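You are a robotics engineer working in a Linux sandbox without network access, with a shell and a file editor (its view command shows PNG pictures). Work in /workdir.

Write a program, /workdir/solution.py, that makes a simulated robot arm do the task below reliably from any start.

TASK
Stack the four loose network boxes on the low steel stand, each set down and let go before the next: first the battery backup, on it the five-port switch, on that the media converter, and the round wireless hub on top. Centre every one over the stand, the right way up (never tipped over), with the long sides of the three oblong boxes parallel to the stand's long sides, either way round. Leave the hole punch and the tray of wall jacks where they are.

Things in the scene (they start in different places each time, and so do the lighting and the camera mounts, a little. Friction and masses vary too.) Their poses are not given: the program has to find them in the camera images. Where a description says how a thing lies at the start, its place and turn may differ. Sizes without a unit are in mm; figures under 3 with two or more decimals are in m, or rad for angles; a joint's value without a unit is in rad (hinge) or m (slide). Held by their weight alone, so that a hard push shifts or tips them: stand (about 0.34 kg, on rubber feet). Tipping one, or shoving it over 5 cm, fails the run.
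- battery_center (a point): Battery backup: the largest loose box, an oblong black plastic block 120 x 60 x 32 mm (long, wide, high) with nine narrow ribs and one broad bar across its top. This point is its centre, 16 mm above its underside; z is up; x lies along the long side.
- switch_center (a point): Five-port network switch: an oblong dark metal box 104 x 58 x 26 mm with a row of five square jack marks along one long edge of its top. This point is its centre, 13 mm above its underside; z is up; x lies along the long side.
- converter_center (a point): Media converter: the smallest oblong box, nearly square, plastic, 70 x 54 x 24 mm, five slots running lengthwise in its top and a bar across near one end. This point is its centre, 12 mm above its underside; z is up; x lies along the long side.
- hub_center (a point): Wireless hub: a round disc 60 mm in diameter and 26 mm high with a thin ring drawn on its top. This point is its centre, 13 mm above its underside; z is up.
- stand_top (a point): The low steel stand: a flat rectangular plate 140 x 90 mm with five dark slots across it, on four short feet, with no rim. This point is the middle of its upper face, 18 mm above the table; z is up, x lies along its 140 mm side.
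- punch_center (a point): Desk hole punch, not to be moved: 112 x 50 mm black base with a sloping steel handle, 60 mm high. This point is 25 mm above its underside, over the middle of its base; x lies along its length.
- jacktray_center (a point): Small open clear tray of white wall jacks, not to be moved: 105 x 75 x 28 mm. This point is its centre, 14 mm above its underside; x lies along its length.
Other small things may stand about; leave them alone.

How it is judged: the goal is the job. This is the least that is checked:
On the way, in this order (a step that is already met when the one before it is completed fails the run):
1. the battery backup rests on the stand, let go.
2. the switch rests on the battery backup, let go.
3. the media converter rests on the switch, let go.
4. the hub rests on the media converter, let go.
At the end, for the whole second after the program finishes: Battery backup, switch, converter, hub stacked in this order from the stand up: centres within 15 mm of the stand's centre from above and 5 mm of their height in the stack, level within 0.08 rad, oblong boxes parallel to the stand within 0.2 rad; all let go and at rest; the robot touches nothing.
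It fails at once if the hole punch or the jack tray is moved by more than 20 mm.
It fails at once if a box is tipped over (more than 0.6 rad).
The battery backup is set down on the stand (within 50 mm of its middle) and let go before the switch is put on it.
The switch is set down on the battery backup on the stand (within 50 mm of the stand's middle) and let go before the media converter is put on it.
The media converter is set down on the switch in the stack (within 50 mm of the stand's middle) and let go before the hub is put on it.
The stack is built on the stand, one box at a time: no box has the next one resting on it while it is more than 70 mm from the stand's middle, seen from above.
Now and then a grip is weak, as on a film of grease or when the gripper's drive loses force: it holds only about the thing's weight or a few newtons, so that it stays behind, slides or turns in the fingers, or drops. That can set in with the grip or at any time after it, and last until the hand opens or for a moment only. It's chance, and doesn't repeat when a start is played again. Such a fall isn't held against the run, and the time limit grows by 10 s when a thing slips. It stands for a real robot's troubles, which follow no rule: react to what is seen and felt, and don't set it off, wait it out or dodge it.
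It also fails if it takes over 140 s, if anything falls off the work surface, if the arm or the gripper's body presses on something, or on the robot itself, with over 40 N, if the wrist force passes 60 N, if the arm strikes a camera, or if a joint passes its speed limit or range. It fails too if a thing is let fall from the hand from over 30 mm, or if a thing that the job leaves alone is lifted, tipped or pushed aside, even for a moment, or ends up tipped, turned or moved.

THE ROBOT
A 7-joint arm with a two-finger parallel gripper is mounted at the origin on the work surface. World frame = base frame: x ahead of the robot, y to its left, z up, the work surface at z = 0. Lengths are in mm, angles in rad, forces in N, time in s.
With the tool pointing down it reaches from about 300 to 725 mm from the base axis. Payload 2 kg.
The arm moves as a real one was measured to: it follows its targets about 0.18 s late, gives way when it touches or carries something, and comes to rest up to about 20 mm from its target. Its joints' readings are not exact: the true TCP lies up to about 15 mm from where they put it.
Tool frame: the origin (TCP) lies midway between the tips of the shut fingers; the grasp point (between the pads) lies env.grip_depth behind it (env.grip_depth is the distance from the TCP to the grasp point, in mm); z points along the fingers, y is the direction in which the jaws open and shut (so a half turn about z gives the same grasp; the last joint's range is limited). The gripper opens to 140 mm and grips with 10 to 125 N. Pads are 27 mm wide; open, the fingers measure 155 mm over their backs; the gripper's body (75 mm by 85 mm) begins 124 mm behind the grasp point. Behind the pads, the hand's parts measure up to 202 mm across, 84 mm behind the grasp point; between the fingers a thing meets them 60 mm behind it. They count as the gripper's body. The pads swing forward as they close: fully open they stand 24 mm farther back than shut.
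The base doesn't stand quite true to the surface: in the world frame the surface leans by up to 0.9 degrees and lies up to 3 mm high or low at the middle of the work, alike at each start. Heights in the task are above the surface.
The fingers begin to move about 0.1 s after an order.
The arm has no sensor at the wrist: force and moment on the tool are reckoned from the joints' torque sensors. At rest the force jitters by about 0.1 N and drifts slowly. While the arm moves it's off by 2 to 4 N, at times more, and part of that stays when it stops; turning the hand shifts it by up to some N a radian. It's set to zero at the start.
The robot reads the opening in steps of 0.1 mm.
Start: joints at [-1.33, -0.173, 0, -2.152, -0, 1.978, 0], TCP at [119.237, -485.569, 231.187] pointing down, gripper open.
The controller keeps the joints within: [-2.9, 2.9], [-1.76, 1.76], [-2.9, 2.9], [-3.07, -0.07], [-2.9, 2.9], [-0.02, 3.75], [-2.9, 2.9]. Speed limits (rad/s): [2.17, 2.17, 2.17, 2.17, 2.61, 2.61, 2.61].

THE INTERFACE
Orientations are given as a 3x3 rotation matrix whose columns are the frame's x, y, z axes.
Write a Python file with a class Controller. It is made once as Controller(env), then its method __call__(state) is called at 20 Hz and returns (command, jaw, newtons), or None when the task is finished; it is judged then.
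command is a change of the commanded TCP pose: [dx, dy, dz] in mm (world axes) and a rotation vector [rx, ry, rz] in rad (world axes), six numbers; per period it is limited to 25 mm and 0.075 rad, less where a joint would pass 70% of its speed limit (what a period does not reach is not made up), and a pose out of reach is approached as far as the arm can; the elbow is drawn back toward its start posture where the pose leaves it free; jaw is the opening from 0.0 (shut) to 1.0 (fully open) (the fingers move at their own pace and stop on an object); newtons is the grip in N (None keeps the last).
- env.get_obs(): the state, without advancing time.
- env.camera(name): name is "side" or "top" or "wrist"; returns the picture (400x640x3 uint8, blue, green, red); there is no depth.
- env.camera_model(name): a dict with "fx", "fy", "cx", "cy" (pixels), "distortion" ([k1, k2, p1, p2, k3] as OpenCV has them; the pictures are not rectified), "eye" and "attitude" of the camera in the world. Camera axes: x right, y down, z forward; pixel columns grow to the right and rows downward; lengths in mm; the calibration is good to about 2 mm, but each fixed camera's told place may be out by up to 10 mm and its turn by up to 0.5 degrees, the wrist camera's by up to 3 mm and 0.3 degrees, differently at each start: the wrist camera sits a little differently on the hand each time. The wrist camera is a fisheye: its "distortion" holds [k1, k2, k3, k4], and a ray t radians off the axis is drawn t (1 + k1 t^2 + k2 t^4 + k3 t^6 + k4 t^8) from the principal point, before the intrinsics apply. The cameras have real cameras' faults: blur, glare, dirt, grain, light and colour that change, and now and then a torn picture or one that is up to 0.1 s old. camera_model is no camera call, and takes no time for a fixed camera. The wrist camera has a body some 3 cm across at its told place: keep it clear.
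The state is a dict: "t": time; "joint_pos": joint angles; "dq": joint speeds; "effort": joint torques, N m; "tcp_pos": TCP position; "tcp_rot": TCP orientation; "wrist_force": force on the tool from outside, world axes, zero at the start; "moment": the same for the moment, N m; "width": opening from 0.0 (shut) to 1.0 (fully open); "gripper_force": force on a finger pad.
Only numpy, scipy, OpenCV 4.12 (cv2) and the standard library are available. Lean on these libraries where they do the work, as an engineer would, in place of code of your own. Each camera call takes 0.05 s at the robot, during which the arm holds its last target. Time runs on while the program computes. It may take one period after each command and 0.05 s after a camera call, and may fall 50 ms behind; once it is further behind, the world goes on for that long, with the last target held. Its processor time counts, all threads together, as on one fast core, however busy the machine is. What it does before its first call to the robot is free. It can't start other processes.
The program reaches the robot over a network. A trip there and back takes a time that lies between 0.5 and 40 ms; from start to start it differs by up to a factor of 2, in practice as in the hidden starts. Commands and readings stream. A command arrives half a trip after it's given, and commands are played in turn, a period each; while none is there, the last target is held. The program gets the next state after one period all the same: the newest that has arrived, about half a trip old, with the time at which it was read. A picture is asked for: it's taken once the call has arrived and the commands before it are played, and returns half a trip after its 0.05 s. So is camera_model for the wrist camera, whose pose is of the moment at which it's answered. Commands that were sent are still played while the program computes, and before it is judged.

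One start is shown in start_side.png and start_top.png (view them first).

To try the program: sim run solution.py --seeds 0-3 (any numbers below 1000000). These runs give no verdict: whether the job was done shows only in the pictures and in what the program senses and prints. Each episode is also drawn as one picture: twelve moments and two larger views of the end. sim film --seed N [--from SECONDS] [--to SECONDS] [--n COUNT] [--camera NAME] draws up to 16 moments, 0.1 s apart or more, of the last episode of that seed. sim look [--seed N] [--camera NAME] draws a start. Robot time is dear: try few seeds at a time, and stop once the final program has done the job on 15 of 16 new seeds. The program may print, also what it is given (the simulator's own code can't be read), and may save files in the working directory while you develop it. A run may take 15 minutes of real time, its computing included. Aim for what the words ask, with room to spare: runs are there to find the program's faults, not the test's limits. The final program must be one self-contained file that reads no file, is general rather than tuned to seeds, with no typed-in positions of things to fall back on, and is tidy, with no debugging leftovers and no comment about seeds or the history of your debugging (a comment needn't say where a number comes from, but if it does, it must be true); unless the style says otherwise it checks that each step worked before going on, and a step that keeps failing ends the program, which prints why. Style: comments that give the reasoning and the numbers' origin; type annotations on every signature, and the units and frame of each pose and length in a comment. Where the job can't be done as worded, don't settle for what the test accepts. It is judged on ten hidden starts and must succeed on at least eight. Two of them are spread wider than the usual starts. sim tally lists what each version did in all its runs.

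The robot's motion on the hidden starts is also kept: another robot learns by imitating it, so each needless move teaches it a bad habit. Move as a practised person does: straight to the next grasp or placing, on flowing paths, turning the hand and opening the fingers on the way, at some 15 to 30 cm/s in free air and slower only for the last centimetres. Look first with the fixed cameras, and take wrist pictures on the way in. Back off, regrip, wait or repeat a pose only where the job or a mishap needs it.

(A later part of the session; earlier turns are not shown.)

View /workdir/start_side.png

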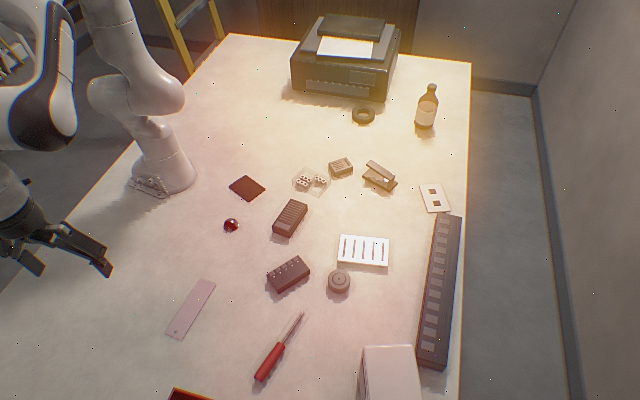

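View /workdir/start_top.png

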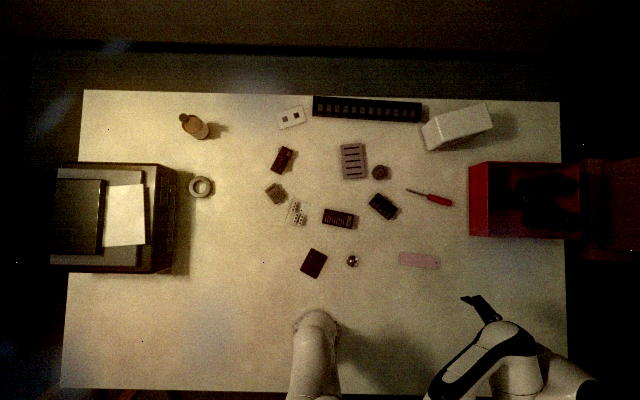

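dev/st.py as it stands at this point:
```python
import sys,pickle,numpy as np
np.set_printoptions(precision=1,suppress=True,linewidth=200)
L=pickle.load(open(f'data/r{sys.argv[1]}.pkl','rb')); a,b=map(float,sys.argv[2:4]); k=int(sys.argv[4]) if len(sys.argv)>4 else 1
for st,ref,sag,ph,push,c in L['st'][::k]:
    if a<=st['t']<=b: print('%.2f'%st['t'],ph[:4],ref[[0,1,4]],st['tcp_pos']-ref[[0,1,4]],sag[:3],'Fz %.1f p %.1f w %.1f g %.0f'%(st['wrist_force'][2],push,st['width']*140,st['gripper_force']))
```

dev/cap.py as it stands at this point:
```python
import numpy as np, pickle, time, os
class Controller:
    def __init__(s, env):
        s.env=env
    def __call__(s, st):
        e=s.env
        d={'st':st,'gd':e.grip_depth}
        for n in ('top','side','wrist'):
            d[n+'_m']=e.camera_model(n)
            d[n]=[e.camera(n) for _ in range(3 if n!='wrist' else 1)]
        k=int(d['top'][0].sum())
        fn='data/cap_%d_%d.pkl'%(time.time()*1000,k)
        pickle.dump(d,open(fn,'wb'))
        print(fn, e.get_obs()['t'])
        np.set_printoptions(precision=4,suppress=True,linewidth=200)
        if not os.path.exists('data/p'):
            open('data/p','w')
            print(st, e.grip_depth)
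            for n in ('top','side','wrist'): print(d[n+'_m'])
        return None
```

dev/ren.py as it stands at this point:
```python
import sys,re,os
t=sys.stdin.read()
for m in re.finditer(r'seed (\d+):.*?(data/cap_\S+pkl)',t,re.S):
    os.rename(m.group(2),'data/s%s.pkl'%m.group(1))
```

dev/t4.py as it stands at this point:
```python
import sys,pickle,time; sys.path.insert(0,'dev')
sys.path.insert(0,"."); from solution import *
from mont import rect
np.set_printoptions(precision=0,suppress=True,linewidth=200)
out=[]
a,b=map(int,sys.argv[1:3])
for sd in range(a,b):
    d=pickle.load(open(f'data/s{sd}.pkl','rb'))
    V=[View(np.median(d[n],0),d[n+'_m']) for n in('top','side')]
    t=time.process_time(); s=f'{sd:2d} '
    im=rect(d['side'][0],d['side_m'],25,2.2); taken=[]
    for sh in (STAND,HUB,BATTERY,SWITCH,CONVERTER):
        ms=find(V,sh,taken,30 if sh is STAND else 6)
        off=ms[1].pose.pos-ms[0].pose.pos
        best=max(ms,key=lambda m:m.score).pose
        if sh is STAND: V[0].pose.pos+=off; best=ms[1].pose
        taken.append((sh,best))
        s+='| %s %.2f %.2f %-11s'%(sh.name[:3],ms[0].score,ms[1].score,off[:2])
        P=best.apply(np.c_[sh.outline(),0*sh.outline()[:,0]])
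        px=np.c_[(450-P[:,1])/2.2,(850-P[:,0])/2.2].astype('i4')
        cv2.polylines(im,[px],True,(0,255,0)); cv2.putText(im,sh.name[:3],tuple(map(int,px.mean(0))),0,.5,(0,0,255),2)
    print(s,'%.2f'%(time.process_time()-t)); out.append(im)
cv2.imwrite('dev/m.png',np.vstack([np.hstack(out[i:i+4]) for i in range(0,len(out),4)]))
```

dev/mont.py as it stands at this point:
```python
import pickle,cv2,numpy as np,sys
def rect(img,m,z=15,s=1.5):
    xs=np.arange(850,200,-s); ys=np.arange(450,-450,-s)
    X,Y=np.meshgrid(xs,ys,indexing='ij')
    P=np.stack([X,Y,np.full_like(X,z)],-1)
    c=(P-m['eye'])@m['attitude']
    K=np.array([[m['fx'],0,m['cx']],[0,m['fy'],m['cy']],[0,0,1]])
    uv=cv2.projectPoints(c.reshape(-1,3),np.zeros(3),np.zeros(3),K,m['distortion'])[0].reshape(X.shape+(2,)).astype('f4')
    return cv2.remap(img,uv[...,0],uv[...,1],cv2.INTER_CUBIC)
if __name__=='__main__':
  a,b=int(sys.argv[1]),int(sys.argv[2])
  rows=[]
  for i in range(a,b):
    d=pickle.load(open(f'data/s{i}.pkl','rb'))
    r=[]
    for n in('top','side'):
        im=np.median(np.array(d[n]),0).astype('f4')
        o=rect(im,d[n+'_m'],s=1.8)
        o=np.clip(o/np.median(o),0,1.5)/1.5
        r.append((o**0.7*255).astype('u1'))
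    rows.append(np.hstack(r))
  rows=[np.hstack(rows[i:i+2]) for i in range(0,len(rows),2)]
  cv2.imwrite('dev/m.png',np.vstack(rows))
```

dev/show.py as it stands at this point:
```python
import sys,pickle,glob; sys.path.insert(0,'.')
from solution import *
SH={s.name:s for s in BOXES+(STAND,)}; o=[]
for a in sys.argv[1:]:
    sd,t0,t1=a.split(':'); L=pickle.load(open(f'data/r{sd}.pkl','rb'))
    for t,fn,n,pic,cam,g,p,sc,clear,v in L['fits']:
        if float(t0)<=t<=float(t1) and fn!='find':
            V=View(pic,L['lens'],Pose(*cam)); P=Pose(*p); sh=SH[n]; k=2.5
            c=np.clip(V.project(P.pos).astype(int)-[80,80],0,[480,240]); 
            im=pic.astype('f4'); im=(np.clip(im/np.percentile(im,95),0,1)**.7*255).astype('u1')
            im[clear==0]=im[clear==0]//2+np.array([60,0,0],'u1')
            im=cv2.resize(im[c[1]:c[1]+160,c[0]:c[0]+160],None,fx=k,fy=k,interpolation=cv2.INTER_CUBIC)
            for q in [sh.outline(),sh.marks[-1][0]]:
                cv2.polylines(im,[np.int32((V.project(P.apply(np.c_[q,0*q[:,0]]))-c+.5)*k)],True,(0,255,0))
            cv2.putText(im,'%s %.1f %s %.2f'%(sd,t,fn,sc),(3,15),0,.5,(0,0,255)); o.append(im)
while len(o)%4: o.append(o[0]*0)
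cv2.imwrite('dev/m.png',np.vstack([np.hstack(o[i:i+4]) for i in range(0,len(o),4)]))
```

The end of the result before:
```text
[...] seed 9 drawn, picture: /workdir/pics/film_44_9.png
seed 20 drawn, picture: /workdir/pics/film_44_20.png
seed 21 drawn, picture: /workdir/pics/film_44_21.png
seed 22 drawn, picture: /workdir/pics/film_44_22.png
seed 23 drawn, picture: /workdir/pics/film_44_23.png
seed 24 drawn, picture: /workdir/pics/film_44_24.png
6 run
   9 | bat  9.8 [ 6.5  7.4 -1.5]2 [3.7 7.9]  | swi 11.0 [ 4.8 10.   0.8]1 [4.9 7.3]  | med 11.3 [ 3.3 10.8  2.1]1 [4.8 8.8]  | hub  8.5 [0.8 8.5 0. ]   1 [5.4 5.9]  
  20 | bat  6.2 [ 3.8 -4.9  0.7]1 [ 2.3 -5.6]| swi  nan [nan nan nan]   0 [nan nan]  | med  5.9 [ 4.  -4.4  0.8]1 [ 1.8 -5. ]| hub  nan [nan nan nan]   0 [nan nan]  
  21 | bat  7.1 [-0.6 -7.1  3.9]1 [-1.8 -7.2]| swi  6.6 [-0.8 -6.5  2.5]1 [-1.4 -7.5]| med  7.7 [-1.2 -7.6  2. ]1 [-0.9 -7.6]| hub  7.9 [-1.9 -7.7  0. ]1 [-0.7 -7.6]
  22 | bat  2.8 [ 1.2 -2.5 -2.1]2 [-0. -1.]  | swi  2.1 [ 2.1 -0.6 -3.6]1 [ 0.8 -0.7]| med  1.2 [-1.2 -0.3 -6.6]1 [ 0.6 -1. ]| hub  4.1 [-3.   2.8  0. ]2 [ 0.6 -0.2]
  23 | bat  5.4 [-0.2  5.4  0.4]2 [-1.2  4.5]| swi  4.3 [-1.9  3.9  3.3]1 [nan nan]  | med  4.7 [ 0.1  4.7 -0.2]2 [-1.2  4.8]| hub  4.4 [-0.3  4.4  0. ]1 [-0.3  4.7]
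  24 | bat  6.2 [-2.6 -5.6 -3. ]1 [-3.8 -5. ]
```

```bash
cd /workdir; sed -i 's/k=2.5/k=3/; s/for q in \[sh.outline(),sh.marks\[-1\]\[0\]\]/for q in [sh.outline()]/' dev/show.py; python3 dev/show.py 24:11:11.9 23:11:12 23:14:14.7 23:15.9:16.1 21:11:12 22:10:11 21:15:16 20:12:14; python3 dev/st.py 22 26.4 28.1 2
```

View /workdir/dev/m.png

```text
26.44 carr [ 660.5 -171.9  149.8] [-20.1  65.5  -1.1] [ 1.3 -2.9 -3.6] Fz -2.2 p -1.4 w 57.4 g 41
26.54 carr [ 665.  -190.6  149.1] [-18.6  60.   -0.8] [ 1.1 -2.9 -3.7] Fz -2.0 p -1.0 w 57.4 g 41
26.64 carr [ 668.8 -206.4  143.9] [-17.   53.4   4.1] [ 0.8 -2.9 -3.8] Fz -1.1 p -0.1 w 57.4 g 41
26.74 carr [ 671.9 -219.1  138.7] [-14.9  45.7   8.7] [ 0.5 -2.8 -3.9] Fz -1.1 p 0.4 w 57.4 g 41
26.93 carr [ 673.7 -228.9  132.6] [-9.2 23.8  7.6] [ 0.1 -2.8 -4.3] Fz -2.3 p -0.8 w 57.4 g 41
27.02 carr [ 674.2 -234.4  128.9] [-7.3 18.6  5.7] [-0.4 -2.7 -4.9] Fz -0.9 p 0.2 w 57.4 g 41
27.12 carr [ 674.2 -235.7  124.1] [-4.9 13.1  6.2] [-1.  -2.7 -6.1] Fz -1.6 p -0.4 w 57.4 g 41
27.23 carr [ 674.2 -235.7  120.3] [-3.2  6.8  7.4] [-1.4 -2.7 -7.1] Fz -1.3 p -0.2 w 57.4 g 41
27.32 carr [ 674.2 -235.7  116.8] [-3.5  1.9  8.1] [-2.1 -2.6 -7.5] Fz -0.2 p 1.3 w 57.4 g 41
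27.43 carr [ 674.2 -235.7  113.3] [-4.6 -0.3  8.5] [-3.2 -2.7 -7.7] Fz -1.5 p 0.2 w 57.4 g 41
27.52 carr [ 674.2 -235.7  109.8] [-5.2 -0.3  9.2] [-4.4 -2.9 -7.8] Fz -0.4 p 1.0 w 57.4 g 41
27.62 carr [ 674.2 -235.7  106.3] [-5.3  1.  10.1] [-4.4 -2.9 -7.8] Fz -1.7 p -0.4 w 57.4 g 41
27.73 rele [ 674.2 -235.7  113.6] [-5.3  2.7  0. ] [-4.4 -2.9 -7.8] Fz 4.1 p 5.2 w 57.4 g 42
27.82 rele [ 674.2 -235.7  113.6] [-4.2  2.8 -0.1] [-4.4 -2.9 -7.8] Fz 2.2 p 3.1 w 57.4 g 42
27.93 rele [ 674.2 -235.7  116.1] [-3.2  2.9 -1.7] [-4.7 -2.2 -6.7] Fz -0.7 p 0.1 w 73.5 g 0
```

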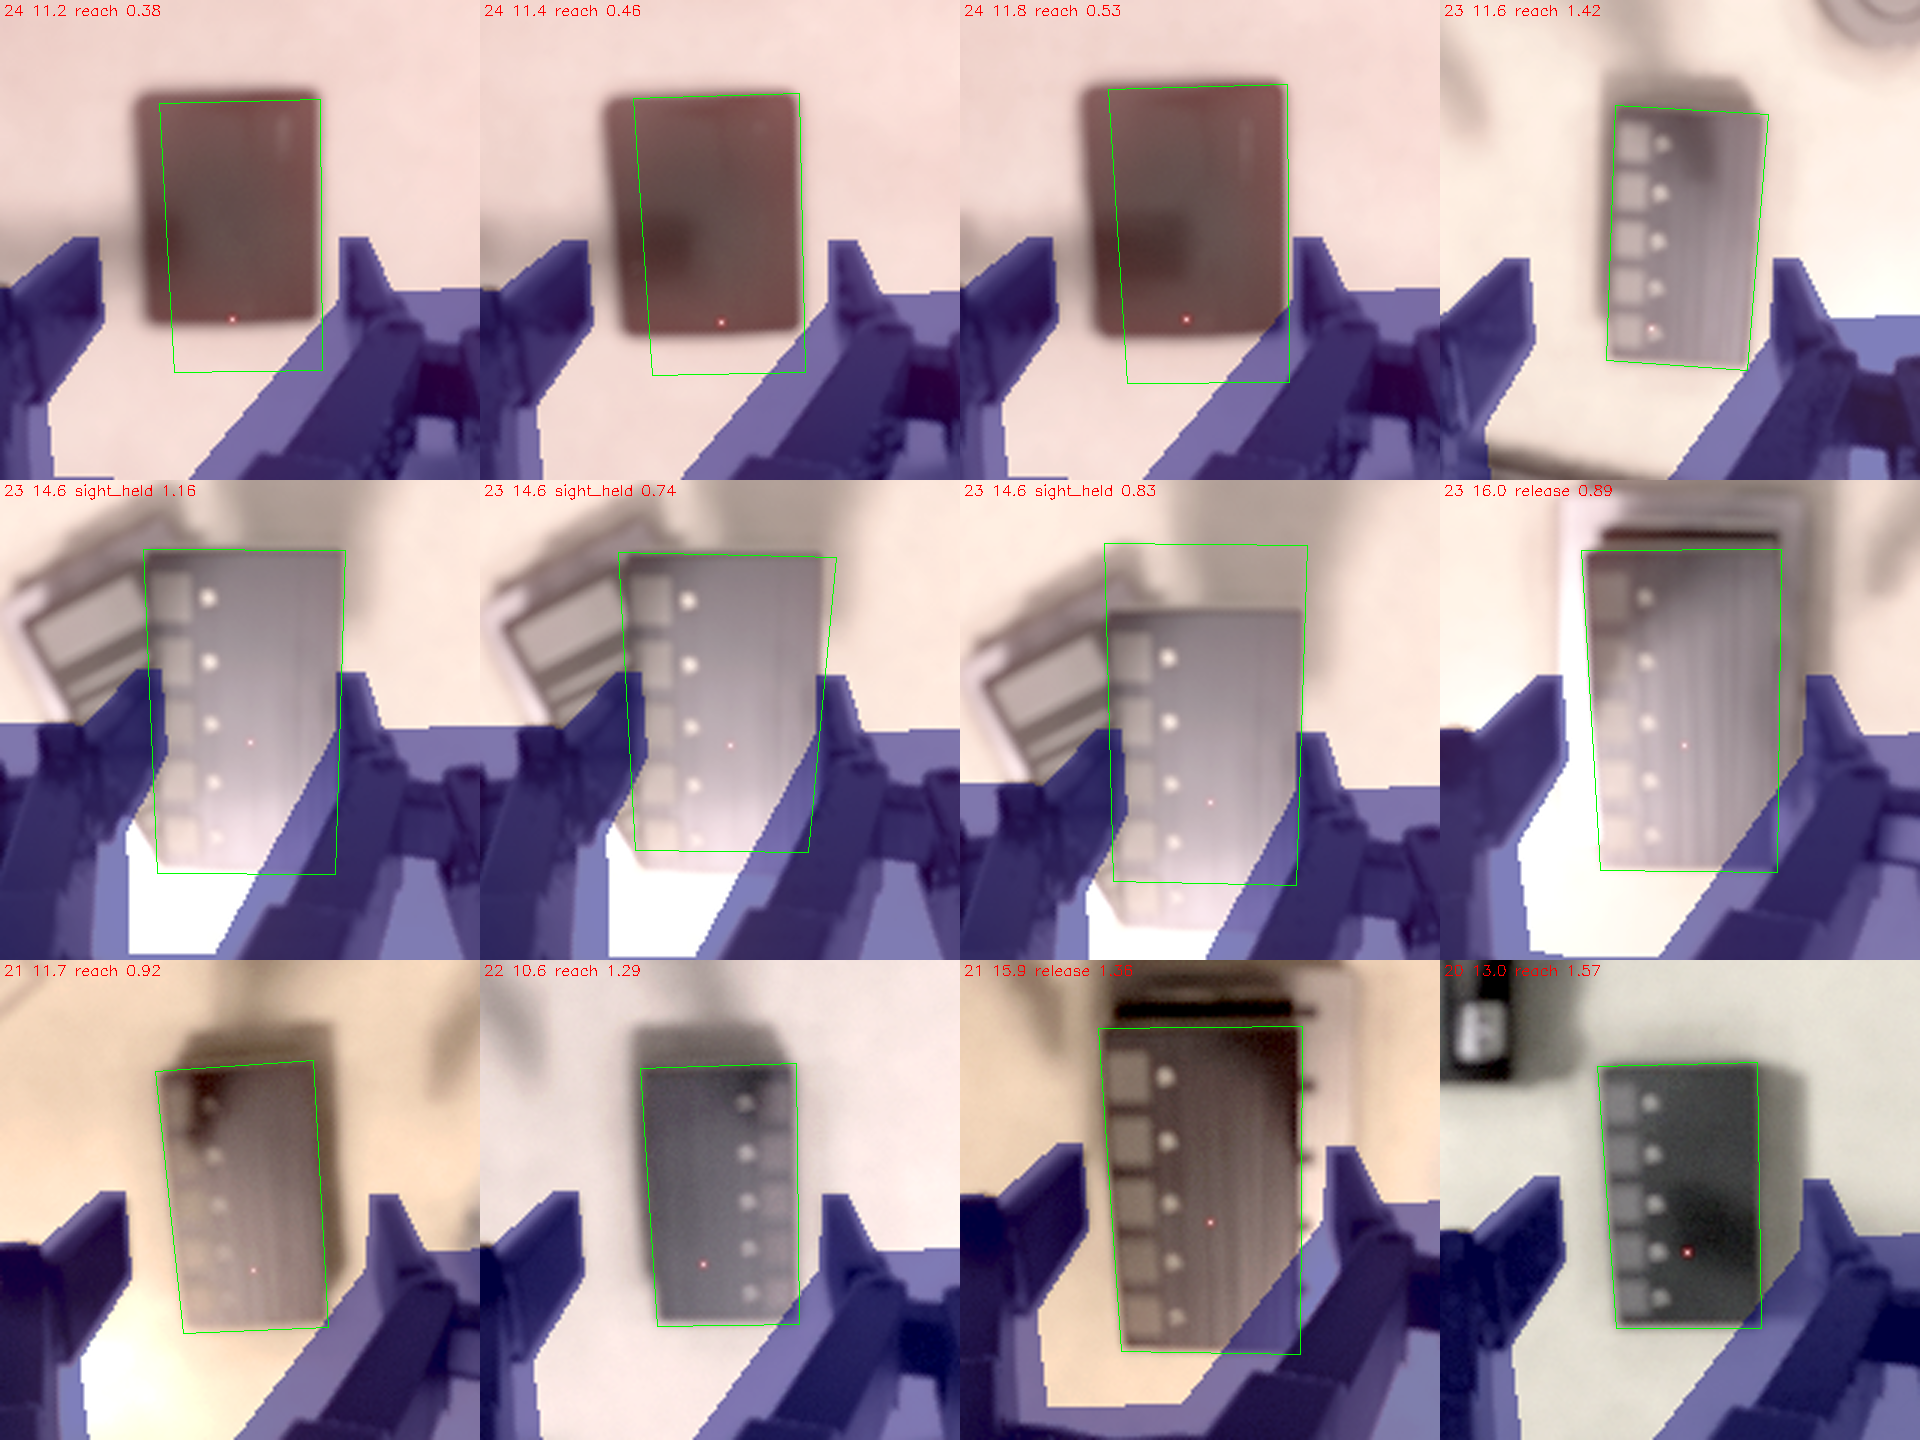

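```bash
cd /workdir; cat > dev/conv.py <<'E'
import pickle,glob,re,os
for f in glob.glob('data/r*.pkl'):
    sd=re.findall(r'\d+',f)[0]
    if os.path.exists(f'data/s{sd}.pkl'): continue
    L=pickle.load(open(f,'rb')); d={'st':L['st'][0][0]}
    for n in('top','side'):
        x=[x for x in L['fixed'] if x[0]==n][:3]; d[n]=[a[1] for a in x]; d[n+'_m']=x[0][2]
    pickle.dump(d,open(f'data/s{sd}.pkl','wb'))
E
python3 dev/conv.py; sim run dev/cap.py --seeds 25-51 | python3 dev/ren.py; OMP_NUM_THREADS=1 python3 dev/t4.py 20 52; cp dev/m.png dev/m1.png; python3 dev/mont.py 23 25
```

View /workdir/dev/m.png

View /workdir/dev/m1.png

```text
20 | sta 1.49 1.36 [ 7. -9.]  | hub 1.34 1.18 [-2.  2.]  | bat 1.29 1.04 [-2. -1.]  | swi 1.08 1.04 [-2.  5.]  | med 1.15 1.37 [-0.  1.]   2.50
21 | sta 1.46 1.30 [-12. -17.]| hub 1.45 1.15 [ 0. -7.]  | bat 1.45 1.28 [-3. -2.]  | swi 1.22 1.02 [-2. -1.]  | med 1.20 1.08 [ 0. -4.]   1.76
22 | sta 1.48 1.44 [-2.  6.]  | hub 1.42 1.13 [-3.  3.]  | bat 1.23 1.41 [ 0. -0.]  | swi 0.92 1.23 [ 0. -1.]  | med 1.21 1.41 [-1.  0.]   1.99
23 | sta 1.56 1.42 [-9. -0.]  | hub 1.48 1.14 [-4. -2.]  | bat 1.47 1.56 [ 1. -1.]  | swi 1.10 1.08 [-3. -1.]  | med 0.92 1.17 [-7.  1.]   2.18
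24 | sta 1.36 1.47 [  9. -25.]| hub 0.88 1.47 [ 1. -3.]  | bat 0.32 1.41 [-1.  0.]  | swi 0.81 0.18 [7. 8.]    | med 1.04 1.02 [ 3. -7.]   2.50
25 | sta 1.52 1.42 [8. 7.]    | hub 1.22 1.27 [1. 5.]    | bat 1.35 0.83 [5. 8.]    | swi 1.23 1.37 [-1.  4.]  | med 1.26 1.26 [3. 1.]     1.99
26 | sta 1.39 1.32 [ 8. -8.]  | hub 1.36 1.27 [4. 1.]    | bat 1.25 1.48 [6. 1.]    | swi 1.08 1.17 [ 3. -0.]  | med 0.54 1.29 [5. 2.]     1.91
27 | sta 1.49 1.38 [-7.  2.]  | hub 1.29 1.43 [-5.  3.]  | bat 1.39 0.78 [1. 1.]    | swi 1.23 1.10 [-3. -3.]  | med 1.24 1.33 [-2.  1.]   1.66
28 | sta 1.58 1.41 [  3. -12.]| hub 0.96 1.37 [-1.  4.]  | bat 0.64 1.35 [ 1. -2.]  | swi 0.54 0.76 [ 2. -3.]  | med 0.34 1.11 [ 1. -0.]   2.27
29 | sta 1.46 1.30 [0. 6.]    | hub 1.39 1.44 [-5. -4.]  | bat 1.36 1.31 [-3. -4.]  | swi 0.98 1.03 [ 2. -6.]  | med 1.21 1.02 [ 2. -4.]   1.96
30 | sta 1.45 1.43 [9. 2.]    | hub 1.21 1.42 [ 0. -2.]  | bat 1.12 1.53 [ 2. -4.]  | swi 0.81 1.00 [1. 0.]    | med 1.14 1.08 [ 2. -1.]   2.10
31 | sta 1.42 1.36 [-23. -12.]| hub 1.12 1.18 [-1. -0.]  | bat 0.92 1.54 [2. 3.]    | swi 1.21 1.12 [0. 3.]    | med 1.20 1.30 [0. 3.]     2.07
32 | sta 1.16 1.36 [  2. -12.]| hub 1.28 1.27 [-0.  5.]  | bat 0.63 0.78 [1. 3.]    | swi 1.16 0.59 [0. 5.]    | med 1.04 1.01 [1. 5.]     2.40
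33 | sta 1.25 1.39 [-1. -8.]  | hub 1.32 1.32 [0. 0.]    | bat 1.21 1.28 [1. 2.]    | swi 0.99 1.33 [1. 2.]    | med 1.24 0.88 [ 1. -2.]   2.31
34 | sta 1.48 1.39 [10.  9.]  | hub 1.29 1.19 [-3.  5.]  | bat 1.35 1.52 [-4.  2.]  | swi 1.27 1.28 [-2.  1.]  | med 1.26 1.30 [-7.  5.]   2.09
35 | sta 1.24 1.41 [-5. -2.]  | hub 1.43 1.03 [  7. -14.]| bat 1.11 1.03 [  4. -16.]| swi 0.79 1.19 [ -1. -10.]| med 0.77 1.16 [ 1. -9.]   2.16
36 | sta 1.53 1.41 [-2.  7.]  | hub 1.45 1.39 [-3.  2.]  | bat 1.58 1.36 [-1.  1.]  | swi 0.99 1.19 [-1. -1.]  | med 1.28 1.03 [-1.  2.]   2.57
37 | sta 1.47 1.45 [-8.  1.]  | hub 1.15 1.47 [ 1. -5.]  | bat 1.47 0.65 [14.  3.]  | swi 1.34 0.84 [ 1. -9.]  | med 1.21 1.00 [ 2. -4.]   1.87
38 | sta 1.51 1.32 [-6.  5.]  | hub 1.29 1.32 [ 2. -1.]  | bat 1.24 1.42 [ 4. -2.]  | swi 0.98 1.34 [-1. -2.]  | med 1.05 1.21 [2. 2.]     2.04
39 | sta 1.52 1.38 [  8. -10.]| hub 1.42 1.40 [-1.  6.]  | bat 1.31 1.29 [-0.  1.]  | swi 1.17 0.89 [ 2. -1.]  | med 0.87 1.32 [-3. 10.]   2.03
40 | sta 0.95 1.37 [23. 29.]  | hub 1.25 1.30 [ -1. -11.]| bat 1.58 0.93 [ -3. -14.]| swi 1.29 0.58 [  3. -16.]| med 1.18 1.40 [ -4. -18.] 1.96
41 | sta 1.57 1.39 [  7. -12.]| hub 1.36 1.46 [-2.  2.]  | bat 1.30 1.51 [1. 0.]    | swi 1.43 1.29 [ 0. -3.]  | med 1.30 1.23 [ 0. -3.]   1.92
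42 | sta 1.33 1.15 [ 1. 16.]  | hub 1.37 1.09 [-0. -3.]  | bat 0.81 1.01 [-3. -3.]  | swi 1.09 0.96 [ 1. -4.]  | med 1.26 0.95 [-0. -3.]   2.29
43 | sta 1.48 1.49 [10. -4.]  | hub 1.41 1.30 [  5. -13.]| bat 1.32 1.47 [ 3. -6.]  | swi 1.00 1.14 [  5. -10.]| med 1.18 1.20 [ 11. -12.] 2.29
44 | sta 1.47 1.41 [ -4. -17.]| hub 1.34 1.45 [-1.  3.]  | bat 1.31 1.42 [-0.  4.]  | swi 0.87 1.14 [0. 4.]    | med 1.20 1.35 [-0.  2.]   1.89
45 | sta 1.36 1.33 [-16.  10.]| hub 1.23 0.95 [1. 0.]    | bat 1.46 1.31 [3. 2.]    | swi 1.16 1.09 [ 1. -0.]  | med 1.02 1.18 [ 1. -1.]   1.88
46 | sta 0.20 1.33 [90. -6.]  | hub 0.24 1.33 [  1. -13.]| bat 0.17 1.45 [-7.  2.]  | swi 0.04 1.10 [-5. 11.]  | med 0.06 1.35 [-21. -18.] 2.79
47 | sta 1.52 1.19 [ -7. -11.]| hub 0.30 1.43 [-4. -0.]  | bat 0.64 1.33 [-3. -1.]  | swi 1.05 1.20 [-2. -5.]  | med 0.29 1.36 [-9.  7.]   2.23
48 | sta 1.48 1.46 [-11.  13.]| hub 1.31 1.44 [ 2. -2.]  | bat 1.52 1.41 [ 2. -2.]  | swi 1.31 0.41 [ 1. -1.]  | med 1.23 1.34 [-1. -1.]   1.90
49 | sta 1.51 1.18 [6. 3.]    | hub 1.45 1.45 [ 2. -3.]  | bat 1.27 0.93 [0. 0.]    | swi 1.11 1.10 [-2.  1.]  | med 1.16 1.17 [ 1. -1.]   1.64
50 | sta 0.29 1.26 [-36. -18.]| hub 0.17 1.30 [-3. 15.]  | bat 0.17 1.49 [ 18. -20.]| swi 0.21 1.06 [-62.   3.]| med 0.15 1.21 [  1. -35.] 2.33
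51 | sta 1.55 1.19 [-12. -11.]| hub 1.46 1.25 [ 4. -1.]  | bat 1.36 0.96 [7. 1.]    | swi 1.37 0.75 [ 2. -0.]  | med 0.97 1.40 [ 6. -2.]   1.73
```

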